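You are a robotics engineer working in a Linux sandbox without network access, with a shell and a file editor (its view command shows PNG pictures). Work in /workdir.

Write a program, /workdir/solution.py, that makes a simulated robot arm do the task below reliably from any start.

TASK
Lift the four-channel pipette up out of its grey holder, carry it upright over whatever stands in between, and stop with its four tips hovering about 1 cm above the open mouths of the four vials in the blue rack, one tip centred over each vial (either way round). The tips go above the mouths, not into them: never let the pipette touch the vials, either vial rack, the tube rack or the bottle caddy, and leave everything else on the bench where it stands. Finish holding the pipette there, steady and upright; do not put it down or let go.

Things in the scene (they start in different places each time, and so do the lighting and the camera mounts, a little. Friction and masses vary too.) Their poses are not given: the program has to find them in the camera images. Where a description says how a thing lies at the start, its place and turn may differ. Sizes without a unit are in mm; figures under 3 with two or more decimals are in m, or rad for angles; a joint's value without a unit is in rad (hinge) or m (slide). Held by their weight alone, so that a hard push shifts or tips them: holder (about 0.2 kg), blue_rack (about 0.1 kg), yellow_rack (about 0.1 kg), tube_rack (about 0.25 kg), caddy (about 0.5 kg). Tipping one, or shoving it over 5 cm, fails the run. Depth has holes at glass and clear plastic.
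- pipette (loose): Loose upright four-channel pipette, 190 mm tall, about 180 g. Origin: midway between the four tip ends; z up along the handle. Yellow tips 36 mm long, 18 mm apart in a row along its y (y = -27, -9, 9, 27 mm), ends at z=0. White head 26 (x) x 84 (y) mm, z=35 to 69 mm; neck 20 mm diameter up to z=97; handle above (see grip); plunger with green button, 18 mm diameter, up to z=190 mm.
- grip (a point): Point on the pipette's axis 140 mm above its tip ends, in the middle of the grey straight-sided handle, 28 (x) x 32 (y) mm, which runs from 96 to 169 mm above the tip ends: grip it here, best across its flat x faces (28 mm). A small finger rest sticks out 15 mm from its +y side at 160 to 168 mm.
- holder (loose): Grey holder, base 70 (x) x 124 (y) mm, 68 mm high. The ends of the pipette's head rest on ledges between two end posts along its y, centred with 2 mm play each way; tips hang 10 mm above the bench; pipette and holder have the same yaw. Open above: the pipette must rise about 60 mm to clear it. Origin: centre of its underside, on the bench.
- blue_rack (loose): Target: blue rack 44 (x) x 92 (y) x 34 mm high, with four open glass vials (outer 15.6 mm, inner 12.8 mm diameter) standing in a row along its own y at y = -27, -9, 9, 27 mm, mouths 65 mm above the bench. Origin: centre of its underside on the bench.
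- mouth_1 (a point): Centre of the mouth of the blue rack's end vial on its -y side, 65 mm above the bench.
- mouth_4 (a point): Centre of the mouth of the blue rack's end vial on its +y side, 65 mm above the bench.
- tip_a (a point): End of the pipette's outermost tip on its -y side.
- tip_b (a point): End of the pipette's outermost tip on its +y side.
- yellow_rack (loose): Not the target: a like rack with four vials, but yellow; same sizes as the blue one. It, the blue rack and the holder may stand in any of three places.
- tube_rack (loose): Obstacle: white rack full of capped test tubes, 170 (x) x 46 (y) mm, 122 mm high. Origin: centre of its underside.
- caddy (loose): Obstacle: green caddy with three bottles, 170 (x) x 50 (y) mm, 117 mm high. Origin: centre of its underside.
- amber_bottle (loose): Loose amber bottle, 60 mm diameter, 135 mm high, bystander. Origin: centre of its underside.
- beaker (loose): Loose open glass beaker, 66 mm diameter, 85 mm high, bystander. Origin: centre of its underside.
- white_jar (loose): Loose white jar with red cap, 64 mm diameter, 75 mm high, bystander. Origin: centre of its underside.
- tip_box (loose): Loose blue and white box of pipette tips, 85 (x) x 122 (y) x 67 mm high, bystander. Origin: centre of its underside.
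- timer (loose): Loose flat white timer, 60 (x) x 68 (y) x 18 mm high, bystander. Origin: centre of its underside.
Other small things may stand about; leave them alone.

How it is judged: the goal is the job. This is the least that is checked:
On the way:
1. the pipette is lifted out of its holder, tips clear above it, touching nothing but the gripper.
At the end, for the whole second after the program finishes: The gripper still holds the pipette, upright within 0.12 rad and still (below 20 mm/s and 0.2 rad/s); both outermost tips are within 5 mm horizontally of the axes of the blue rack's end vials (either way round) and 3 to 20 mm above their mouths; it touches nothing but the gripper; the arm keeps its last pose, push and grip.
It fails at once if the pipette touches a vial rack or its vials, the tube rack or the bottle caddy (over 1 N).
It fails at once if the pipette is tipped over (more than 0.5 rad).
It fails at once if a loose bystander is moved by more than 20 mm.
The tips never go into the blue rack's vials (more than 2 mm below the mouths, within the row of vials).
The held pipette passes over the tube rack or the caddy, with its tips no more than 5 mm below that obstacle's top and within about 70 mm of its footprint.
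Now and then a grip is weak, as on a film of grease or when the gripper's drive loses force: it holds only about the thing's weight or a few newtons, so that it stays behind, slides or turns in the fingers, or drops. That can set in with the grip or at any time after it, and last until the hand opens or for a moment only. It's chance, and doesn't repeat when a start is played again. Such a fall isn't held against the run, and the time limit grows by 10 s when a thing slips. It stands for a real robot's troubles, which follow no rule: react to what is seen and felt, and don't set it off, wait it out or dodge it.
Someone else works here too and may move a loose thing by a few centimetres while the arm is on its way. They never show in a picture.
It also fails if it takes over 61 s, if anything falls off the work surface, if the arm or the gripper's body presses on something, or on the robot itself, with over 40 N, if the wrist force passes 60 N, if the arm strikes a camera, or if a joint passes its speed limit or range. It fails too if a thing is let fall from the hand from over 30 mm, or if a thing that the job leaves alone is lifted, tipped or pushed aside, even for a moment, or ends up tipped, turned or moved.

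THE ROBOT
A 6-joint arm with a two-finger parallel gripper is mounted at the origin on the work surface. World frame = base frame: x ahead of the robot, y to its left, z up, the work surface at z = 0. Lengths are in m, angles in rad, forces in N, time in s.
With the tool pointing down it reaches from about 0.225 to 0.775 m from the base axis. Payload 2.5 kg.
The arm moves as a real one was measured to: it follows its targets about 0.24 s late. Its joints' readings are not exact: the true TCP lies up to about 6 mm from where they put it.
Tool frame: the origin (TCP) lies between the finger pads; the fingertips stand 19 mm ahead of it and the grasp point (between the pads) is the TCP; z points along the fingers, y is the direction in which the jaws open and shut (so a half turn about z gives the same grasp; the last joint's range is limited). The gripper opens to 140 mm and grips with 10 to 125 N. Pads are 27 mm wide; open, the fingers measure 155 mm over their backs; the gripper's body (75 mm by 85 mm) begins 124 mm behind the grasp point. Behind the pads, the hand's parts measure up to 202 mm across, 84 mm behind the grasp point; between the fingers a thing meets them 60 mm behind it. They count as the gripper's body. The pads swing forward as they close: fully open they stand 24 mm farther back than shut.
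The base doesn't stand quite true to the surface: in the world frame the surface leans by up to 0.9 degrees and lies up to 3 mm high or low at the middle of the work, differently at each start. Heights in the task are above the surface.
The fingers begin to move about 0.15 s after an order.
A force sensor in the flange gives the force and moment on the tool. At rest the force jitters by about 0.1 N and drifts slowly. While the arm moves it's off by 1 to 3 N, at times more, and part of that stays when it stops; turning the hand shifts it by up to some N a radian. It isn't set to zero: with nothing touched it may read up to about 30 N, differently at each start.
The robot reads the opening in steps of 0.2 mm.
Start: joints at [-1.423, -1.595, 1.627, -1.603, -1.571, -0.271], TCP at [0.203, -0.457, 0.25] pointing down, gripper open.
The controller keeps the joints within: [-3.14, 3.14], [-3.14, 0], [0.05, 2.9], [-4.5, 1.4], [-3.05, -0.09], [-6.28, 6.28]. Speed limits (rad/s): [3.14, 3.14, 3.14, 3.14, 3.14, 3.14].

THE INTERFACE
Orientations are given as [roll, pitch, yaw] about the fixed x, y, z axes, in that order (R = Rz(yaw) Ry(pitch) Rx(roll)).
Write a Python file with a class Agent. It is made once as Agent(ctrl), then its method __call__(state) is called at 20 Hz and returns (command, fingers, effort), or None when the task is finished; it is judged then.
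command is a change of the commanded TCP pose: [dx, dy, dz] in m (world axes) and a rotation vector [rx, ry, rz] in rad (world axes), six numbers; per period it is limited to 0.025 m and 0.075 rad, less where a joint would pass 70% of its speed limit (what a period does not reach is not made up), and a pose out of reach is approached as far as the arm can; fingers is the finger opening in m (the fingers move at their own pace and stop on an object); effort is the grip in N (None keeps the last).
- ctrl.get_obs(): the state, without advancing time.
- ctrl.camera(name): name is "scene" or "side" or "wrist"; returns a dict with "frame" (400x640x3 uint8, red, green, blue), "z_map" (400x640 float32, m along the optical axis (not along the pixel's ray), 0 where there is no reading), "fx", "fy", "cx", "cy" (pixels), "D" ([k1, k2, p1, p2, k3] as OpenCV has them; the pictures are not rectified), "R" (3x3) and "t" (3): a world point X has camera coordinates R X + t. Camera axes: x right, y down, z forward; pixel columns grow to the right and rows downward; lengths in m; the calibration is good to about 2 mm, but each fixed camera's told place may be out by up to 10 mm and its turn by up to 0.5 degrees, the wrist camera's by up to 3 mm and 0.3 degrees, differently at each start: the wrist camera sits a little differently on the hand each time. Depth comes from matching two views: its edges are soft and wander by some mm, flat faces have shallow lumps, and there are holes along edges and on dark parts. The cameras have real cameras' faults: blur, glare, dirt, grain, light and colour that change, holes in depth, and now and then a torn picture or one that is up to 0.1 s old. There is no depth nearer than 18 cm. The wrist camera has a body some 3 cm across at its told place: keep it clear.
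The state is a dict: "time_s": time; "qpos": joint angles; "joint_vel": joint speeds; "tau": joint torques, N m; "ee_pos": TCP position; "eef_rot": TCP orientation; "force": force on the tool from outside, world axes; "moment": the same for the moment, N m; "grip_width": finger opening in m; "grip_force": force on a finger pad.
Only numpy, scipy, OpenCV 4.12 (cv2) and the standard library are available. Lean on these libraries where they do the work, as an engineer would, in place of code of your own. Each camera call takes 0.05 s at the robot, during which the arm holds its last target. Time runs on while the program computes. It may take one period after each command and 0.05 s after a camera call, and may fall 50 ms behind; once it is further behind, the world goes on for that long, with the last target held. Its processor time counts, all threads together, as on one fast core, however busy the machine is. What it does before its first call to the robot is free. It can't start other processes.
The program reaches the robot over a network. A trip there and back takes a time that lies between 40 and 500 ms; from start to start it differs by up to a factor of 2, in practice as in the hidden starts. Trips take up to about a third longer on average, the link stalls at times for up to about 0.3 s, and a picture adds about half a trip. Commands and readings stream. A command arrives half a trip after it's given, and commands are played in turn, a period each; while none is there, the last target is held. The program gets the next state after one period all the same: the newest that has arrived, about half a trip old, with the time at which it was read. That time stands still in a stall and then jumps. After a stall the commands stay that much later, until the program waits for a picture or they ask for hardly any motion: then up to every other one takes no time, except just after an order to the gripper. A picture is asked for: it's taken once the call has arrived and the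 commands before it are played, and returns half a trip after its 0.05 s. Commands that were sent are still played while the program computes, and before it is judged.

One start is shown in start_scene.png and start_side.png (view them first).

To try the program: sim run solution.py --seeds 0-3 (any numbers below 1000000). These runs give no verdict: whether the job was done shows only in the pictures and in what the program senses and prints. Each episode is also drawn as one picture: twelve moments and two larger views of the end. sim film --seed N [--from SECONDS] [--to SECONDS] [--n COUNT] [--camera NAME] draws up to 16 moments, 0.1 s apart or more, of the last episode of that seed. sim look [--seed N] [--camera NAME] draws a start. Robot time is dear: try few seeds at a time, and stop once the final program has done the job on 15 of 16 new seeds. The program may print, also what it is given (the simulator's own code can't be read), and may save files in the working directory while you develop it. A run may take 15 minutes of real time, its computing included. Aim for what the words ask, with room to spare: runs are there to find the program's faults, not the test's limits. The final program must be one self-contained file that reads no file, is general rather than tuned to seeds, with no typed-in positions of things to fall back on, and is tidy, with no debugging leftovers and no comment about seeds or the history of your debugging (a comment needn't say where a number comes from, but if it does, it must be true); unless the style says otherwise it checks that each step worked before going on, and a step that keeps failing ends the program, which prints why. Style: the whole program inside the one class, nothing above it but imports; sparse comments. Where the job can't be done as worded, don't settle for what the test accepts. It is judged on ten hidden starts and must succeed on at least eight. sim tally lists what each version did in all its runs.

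View /workdir/start_scene.png

View /workdir/start_side.png

```bash
cd /workdir; ls -la; sim --help; sim run --help; sim film --help; sim look --help; nproc; python3 -V
```

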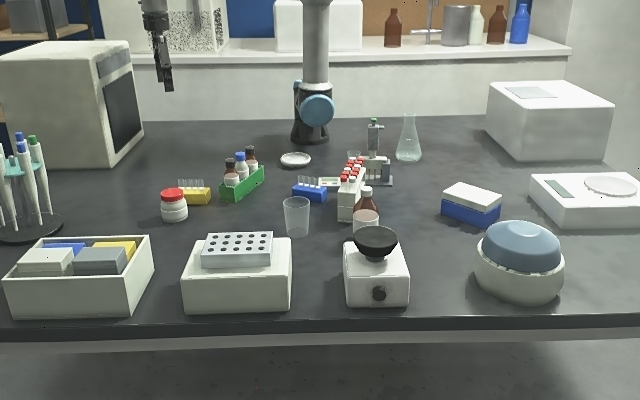

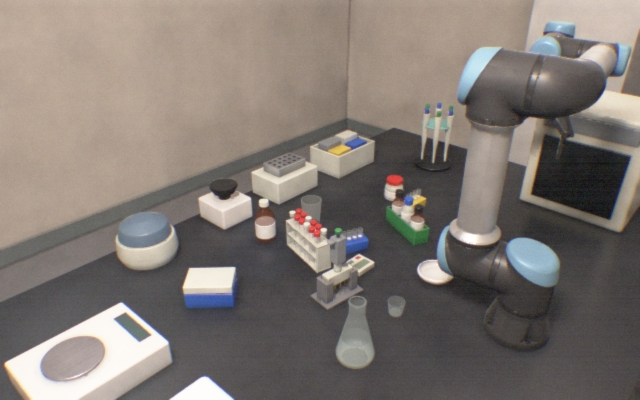

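```text
total 636
drwxr-xr-x  3 agent agent   4096 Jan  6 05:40 .
drwxr-xr-x 23 root  root    4096 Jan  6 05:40 ..
drwxr-xr-x  2 agent agent   4096 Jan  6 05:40 pics
-rw-r--r--  1 agent agent 284920 Jan  1  1970 start_scene.png
-rw-r--r--  1 agent agent 351354 Jan  1  1970 start_side.png
usage: sim [-h] {run,look,film,tally} ...

positional arguments:
  {run,look,film,tally}

options:
  -h, --help            show this help message and exit
usage: sim run [-h] [--seeds SEEDS] [--film] program

positional arguments:
  program

options:
  -h, --help     show this help message and exit
  --seeds SEEDS
  --film
usage: sim film [-h] [--seed SEED] [--from START] [--to STOP] [--n N]
                [--camera CAMERA]

options:
  -h, --help       show this help message and exit
  --seed SEED
  --from START
  --to STOP
  --n N
  --camera CAMERA
usage: sim look [-h] [--seed SEED] [--camera CAMERA]

options:
  -h, --help       show this help message and exit
  --seed SEED
  --camera CAMERA
4
Python 3.13.15
```

```bash
cd /workdir; for s in 1 2 3 4 5 6; do sim look --seed $s; done; sim look --seed 1 --camera wrist; ls pics; sim tally; python3 -c "import matplotlib; print(1)"
```

```text
picture: /workdir/pics/look_1.png
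picture: /workdir/pics/look_2.png
picture: /workdir/pics/look_3.png
picture: /workdir/pics/look_4.png
picture: /workdir/pics/look_5.png
picture: /workdir/pics/look_6.png
picture: /workdir/pics/look_7.png
look_1.png
look_2.png
look_3.png
look_4.png
look_5.png
look_6.png
look_7.png
no runs yet
Traceback (most recent call last):
  File "<string>", line 1, in <module>
    import matplotlib; print(1)
    ^^^^^^^^^^^^^^^^^
ModuleNotFoundError: No module named 'matplotlib'
```

```bash
cd /workdir; python3 -c "
import cv2,numpy as np
im=[cv2.imread(f'pics/look_{i}.png') for i in range(1,8)]
print([i.shape for i in im])
cv2.imwrite('m.png',np.vstack([np.hstack(im[i:i+2]) for i in (0,2,4)]))"
```

View /workdir/m.png

View /workdir/pics/look_7.png

```text
[(400, 640, 3), (400, 640, 3), (400, 640, 3), (400, 640, 3), (400, 640, 3), (400, 640, 3), (400, 640, 3)]
```

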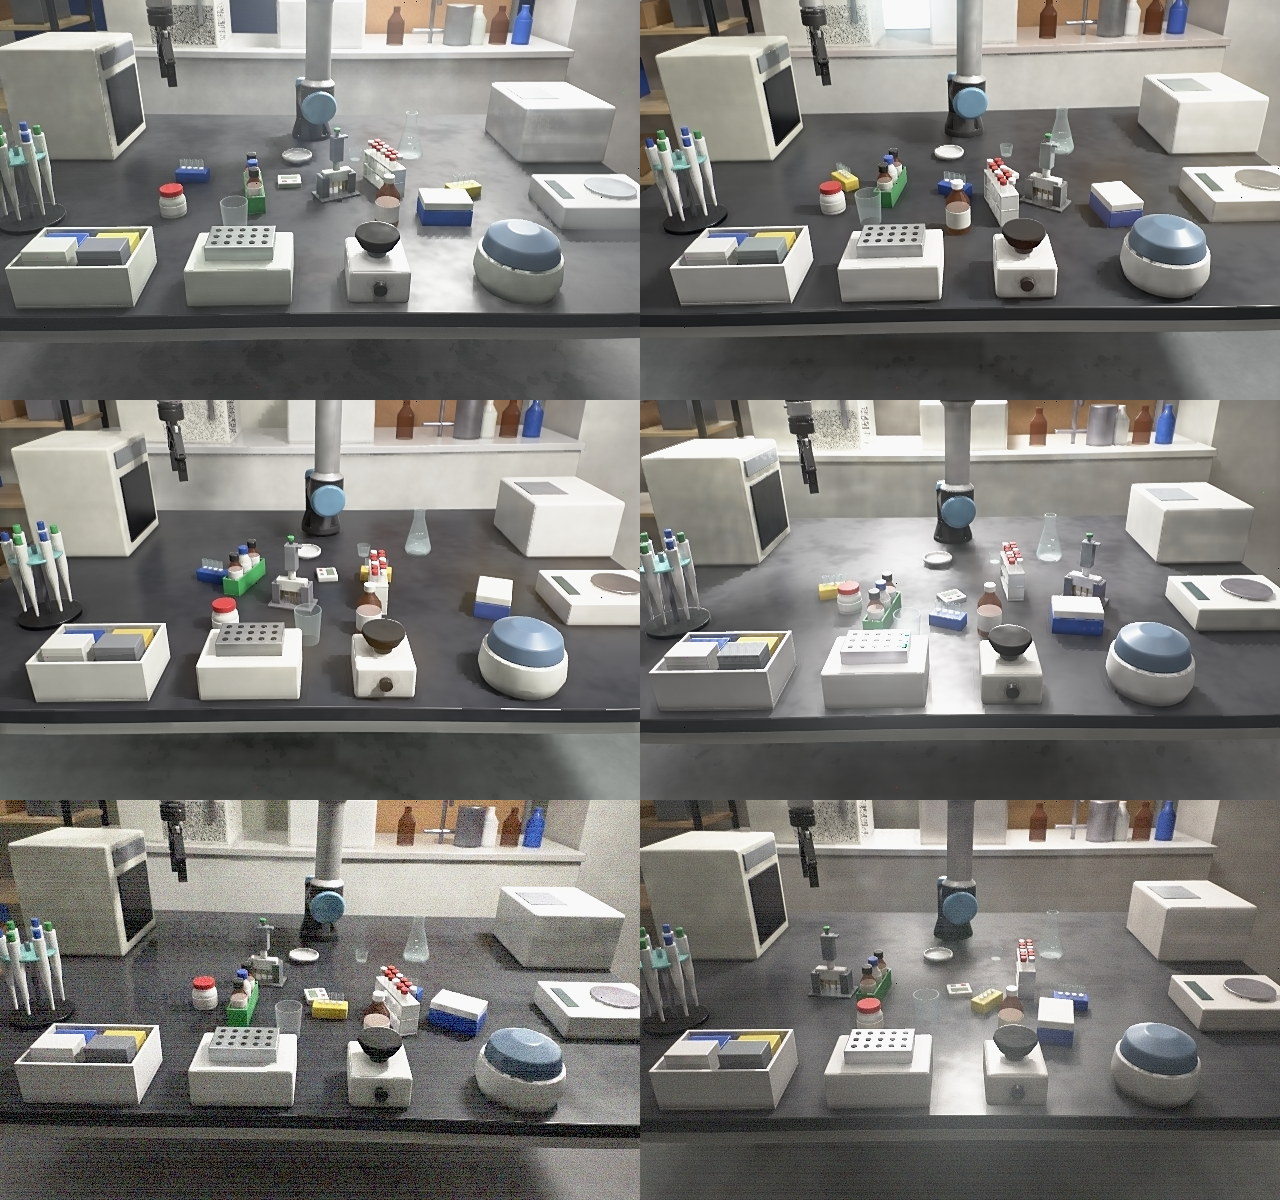

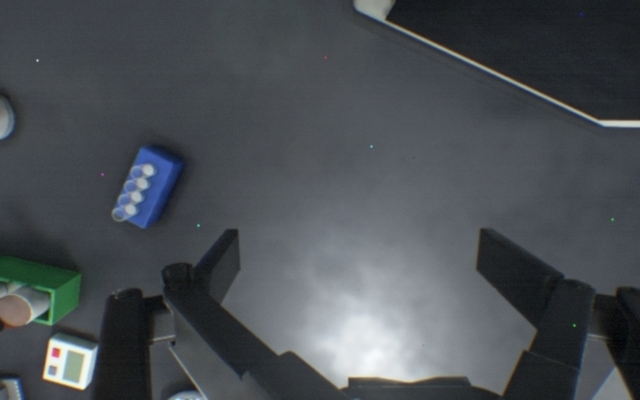

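```bash
cd /workdir; mkdir -p data; cat > probe.py <<'E'
import numpy as np, pickle, time
from scipy.spatial.transform import Rotation as Rot
class Agent:
    def __init__(s,ctrl):
        s.c=ctrl; s.g=s.run(); s.log=[]; s.pics=[]
    def __call__(s,st):
        s.st=st; s.log.append(st)
        return next(s.g,None)
    def pic(s,n):
        t=s.c.get_obs()['time_s']
        p=s.c.camera(n); p['name']=n; p['st']=s.c.get_obs(); s.pics.append(p); print(n,t,p['st']['time_s'])
    def move(s,p,R,T):
        n=int(T*20); d=np.array(p)-s.p; r=(R*s.R.inv()).as_rotvec()
        u=np.linspace(0,1,n+1); u=np.diff(u**3*(10-15*u+6*u*u))
        for k in u: yield np.r_[d,r]*k,0.14,None
        s.p=np.array(p); s.R=R
        for k in range(16): yield np.zeros(6),0.14,None
        print(s.st['time_s'],s.st['ee_pos']-s.p,s.st['qpos'])
    def run(s):
        print(s.st)
        s.p=np.array(s.st['ee_pos']); s.R=Rot.from_euler('xyz',s.st['eef_rot'])
        for n in ('scene','side','wrist'): s.pic(n)
        w=s.pics[-1]; C=-w['R'].T@w['t']
        print('cam in tool',s.R.inv().apply(C-s.p),s.R.as_matrix().T@w['R'].T)
        for p in s.pics: print({k:p[k] for k in ('fx','fy','cx','cy','D')},-p['R'].T@p['t'])
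        R0=s.R; a0=np.arctan2(s.p[1],s.p[0])
        yield from s.move(s.p+[0,0,.07],R0,.6)
        for a in (-.6,0,.6):
            yield from s.move([.45*np.cos(a),.45*np.sin(a),.32],Rot.from_euler('z',a-a0)*R0,1.5)
            s.pic('wrist')
        pickle.dump((s.pics,s.log),open(f'data/probe_{time.time():.0f}_{int(abs(s.log[0]["force"][0])*1e4)}.pk','wb'))
E
sim run probe.py --seeds 1; ls data
```

```text
seed 1: ran (10.28 s)
  peaks (forces smoothed over 0.04 s; joint_speed as a share of its limit): {'wrist_N': 0.89, 'joint_speed': 0.23}
  printed:
    {'time_s': 0.0, 'qpos': array([-1.423296, -1.5945  ,  1.6272  , -1.6035  , -1.5708  , -0.271296]), 'joint_vel': array([-0.00028349,  0.00018053, -0.00082992,  0.00020664,  0.00161138,
            0.00090929]), 'tau': array([ 2.78340920e-01, -2.27253487e+01, -2.36903703e+01, -2.62806783e+00,
            3.49082056e-02,  3.56175556e-03]), 'ee_pos': array([ 0.20334006, -0.45679451,  0.25019886]), 'eef_rot': array([ 3.14158813e+00, -2.55450898e-06, -1.15200000e+00]), 'force': array([ 0.48189892, -5.19252096, -2.08059232]), 'moment': array([1.24077959e-02, 4.97677075e-03, 8.19916509e-05]), 'grip_force': 0.0, 'grip_width': 0.140008}
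    scene 0.0 0.0917
    side 0.0917 0.2083
    wrist 0.2083 0.3167
    cam in tool [ 0.0733453  -0.02426367 -0.20421696] [[-3.81835238e-04 -9.74901655e-01 -2.22635615e-01]
     [ 9.99999922e-01 -3.95521987e-04  1.68878296e-05]
     [-1.04521254e-04 -2.22635591e-01  9.74901730e-01]]
    {'fx': 492.0, 'fy': 492.0, 'cx': 319.6, 'cy': 169.0, 'D': array([ 0.16, -0.22,  0.  ,  0.  ,  0.  ])} [ 1.80112417 -0.002895    0.6008032 ]
    {'fx': 502.8888888888889, 'fy': 502.8888888888889, 'cx': 334.5, 'cy': 212.05555555555557, 'D': array([-0.0103,  0.    ,  0.    ,  0.    ,  0.    ])} [-0.2417913   1.0015763   0.83616788]
    {'fx': 360.3333333333333, 'fy': 360.1666666666667, 'cx': 320.3333333333333, 'cy': 199.83333333333334, 'D': array([-0.028 ,  0.0185,  0.    ,  0.    ,  0.    ])} [ 0.25533416 -0.5139333   0.4544159 ]
    1.7167 [ 1.03484533e-06 -6.96493103e-06 -5.81019305e-05] [-1.423296 -1.585164  1.439112 -1.42476  -1.5708   -0.271296]
    4.0167 [-2.14647568e-05 -2.46638335e-05 -5.33563657e-06] [-0.902436 -1.706916  1.551204 -1.415076 -1.5708   -0.302352]
    wrist 4.0167 4.1333
    6.425 [-1.04117229e-05 -3.58096329e-05 -8.72820341e-07] [-0.302448 -1.70694   1.551216 -1.415076 -1.5708   -0.302352]
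    wrist 6.425 6.55
    8.85 [ 8.57780310e-06 -3.09769328e-05 -8.72820341e-07] [ 0.297564 -1.70694   1.551216 -1.415076 -1.5708   -0.302352]
    wrist 8.85 8.9667
seed 1 drawn, picture: /workdir/pics/film_1_1.png
1 run
probe_1799214669_4818.pk
```

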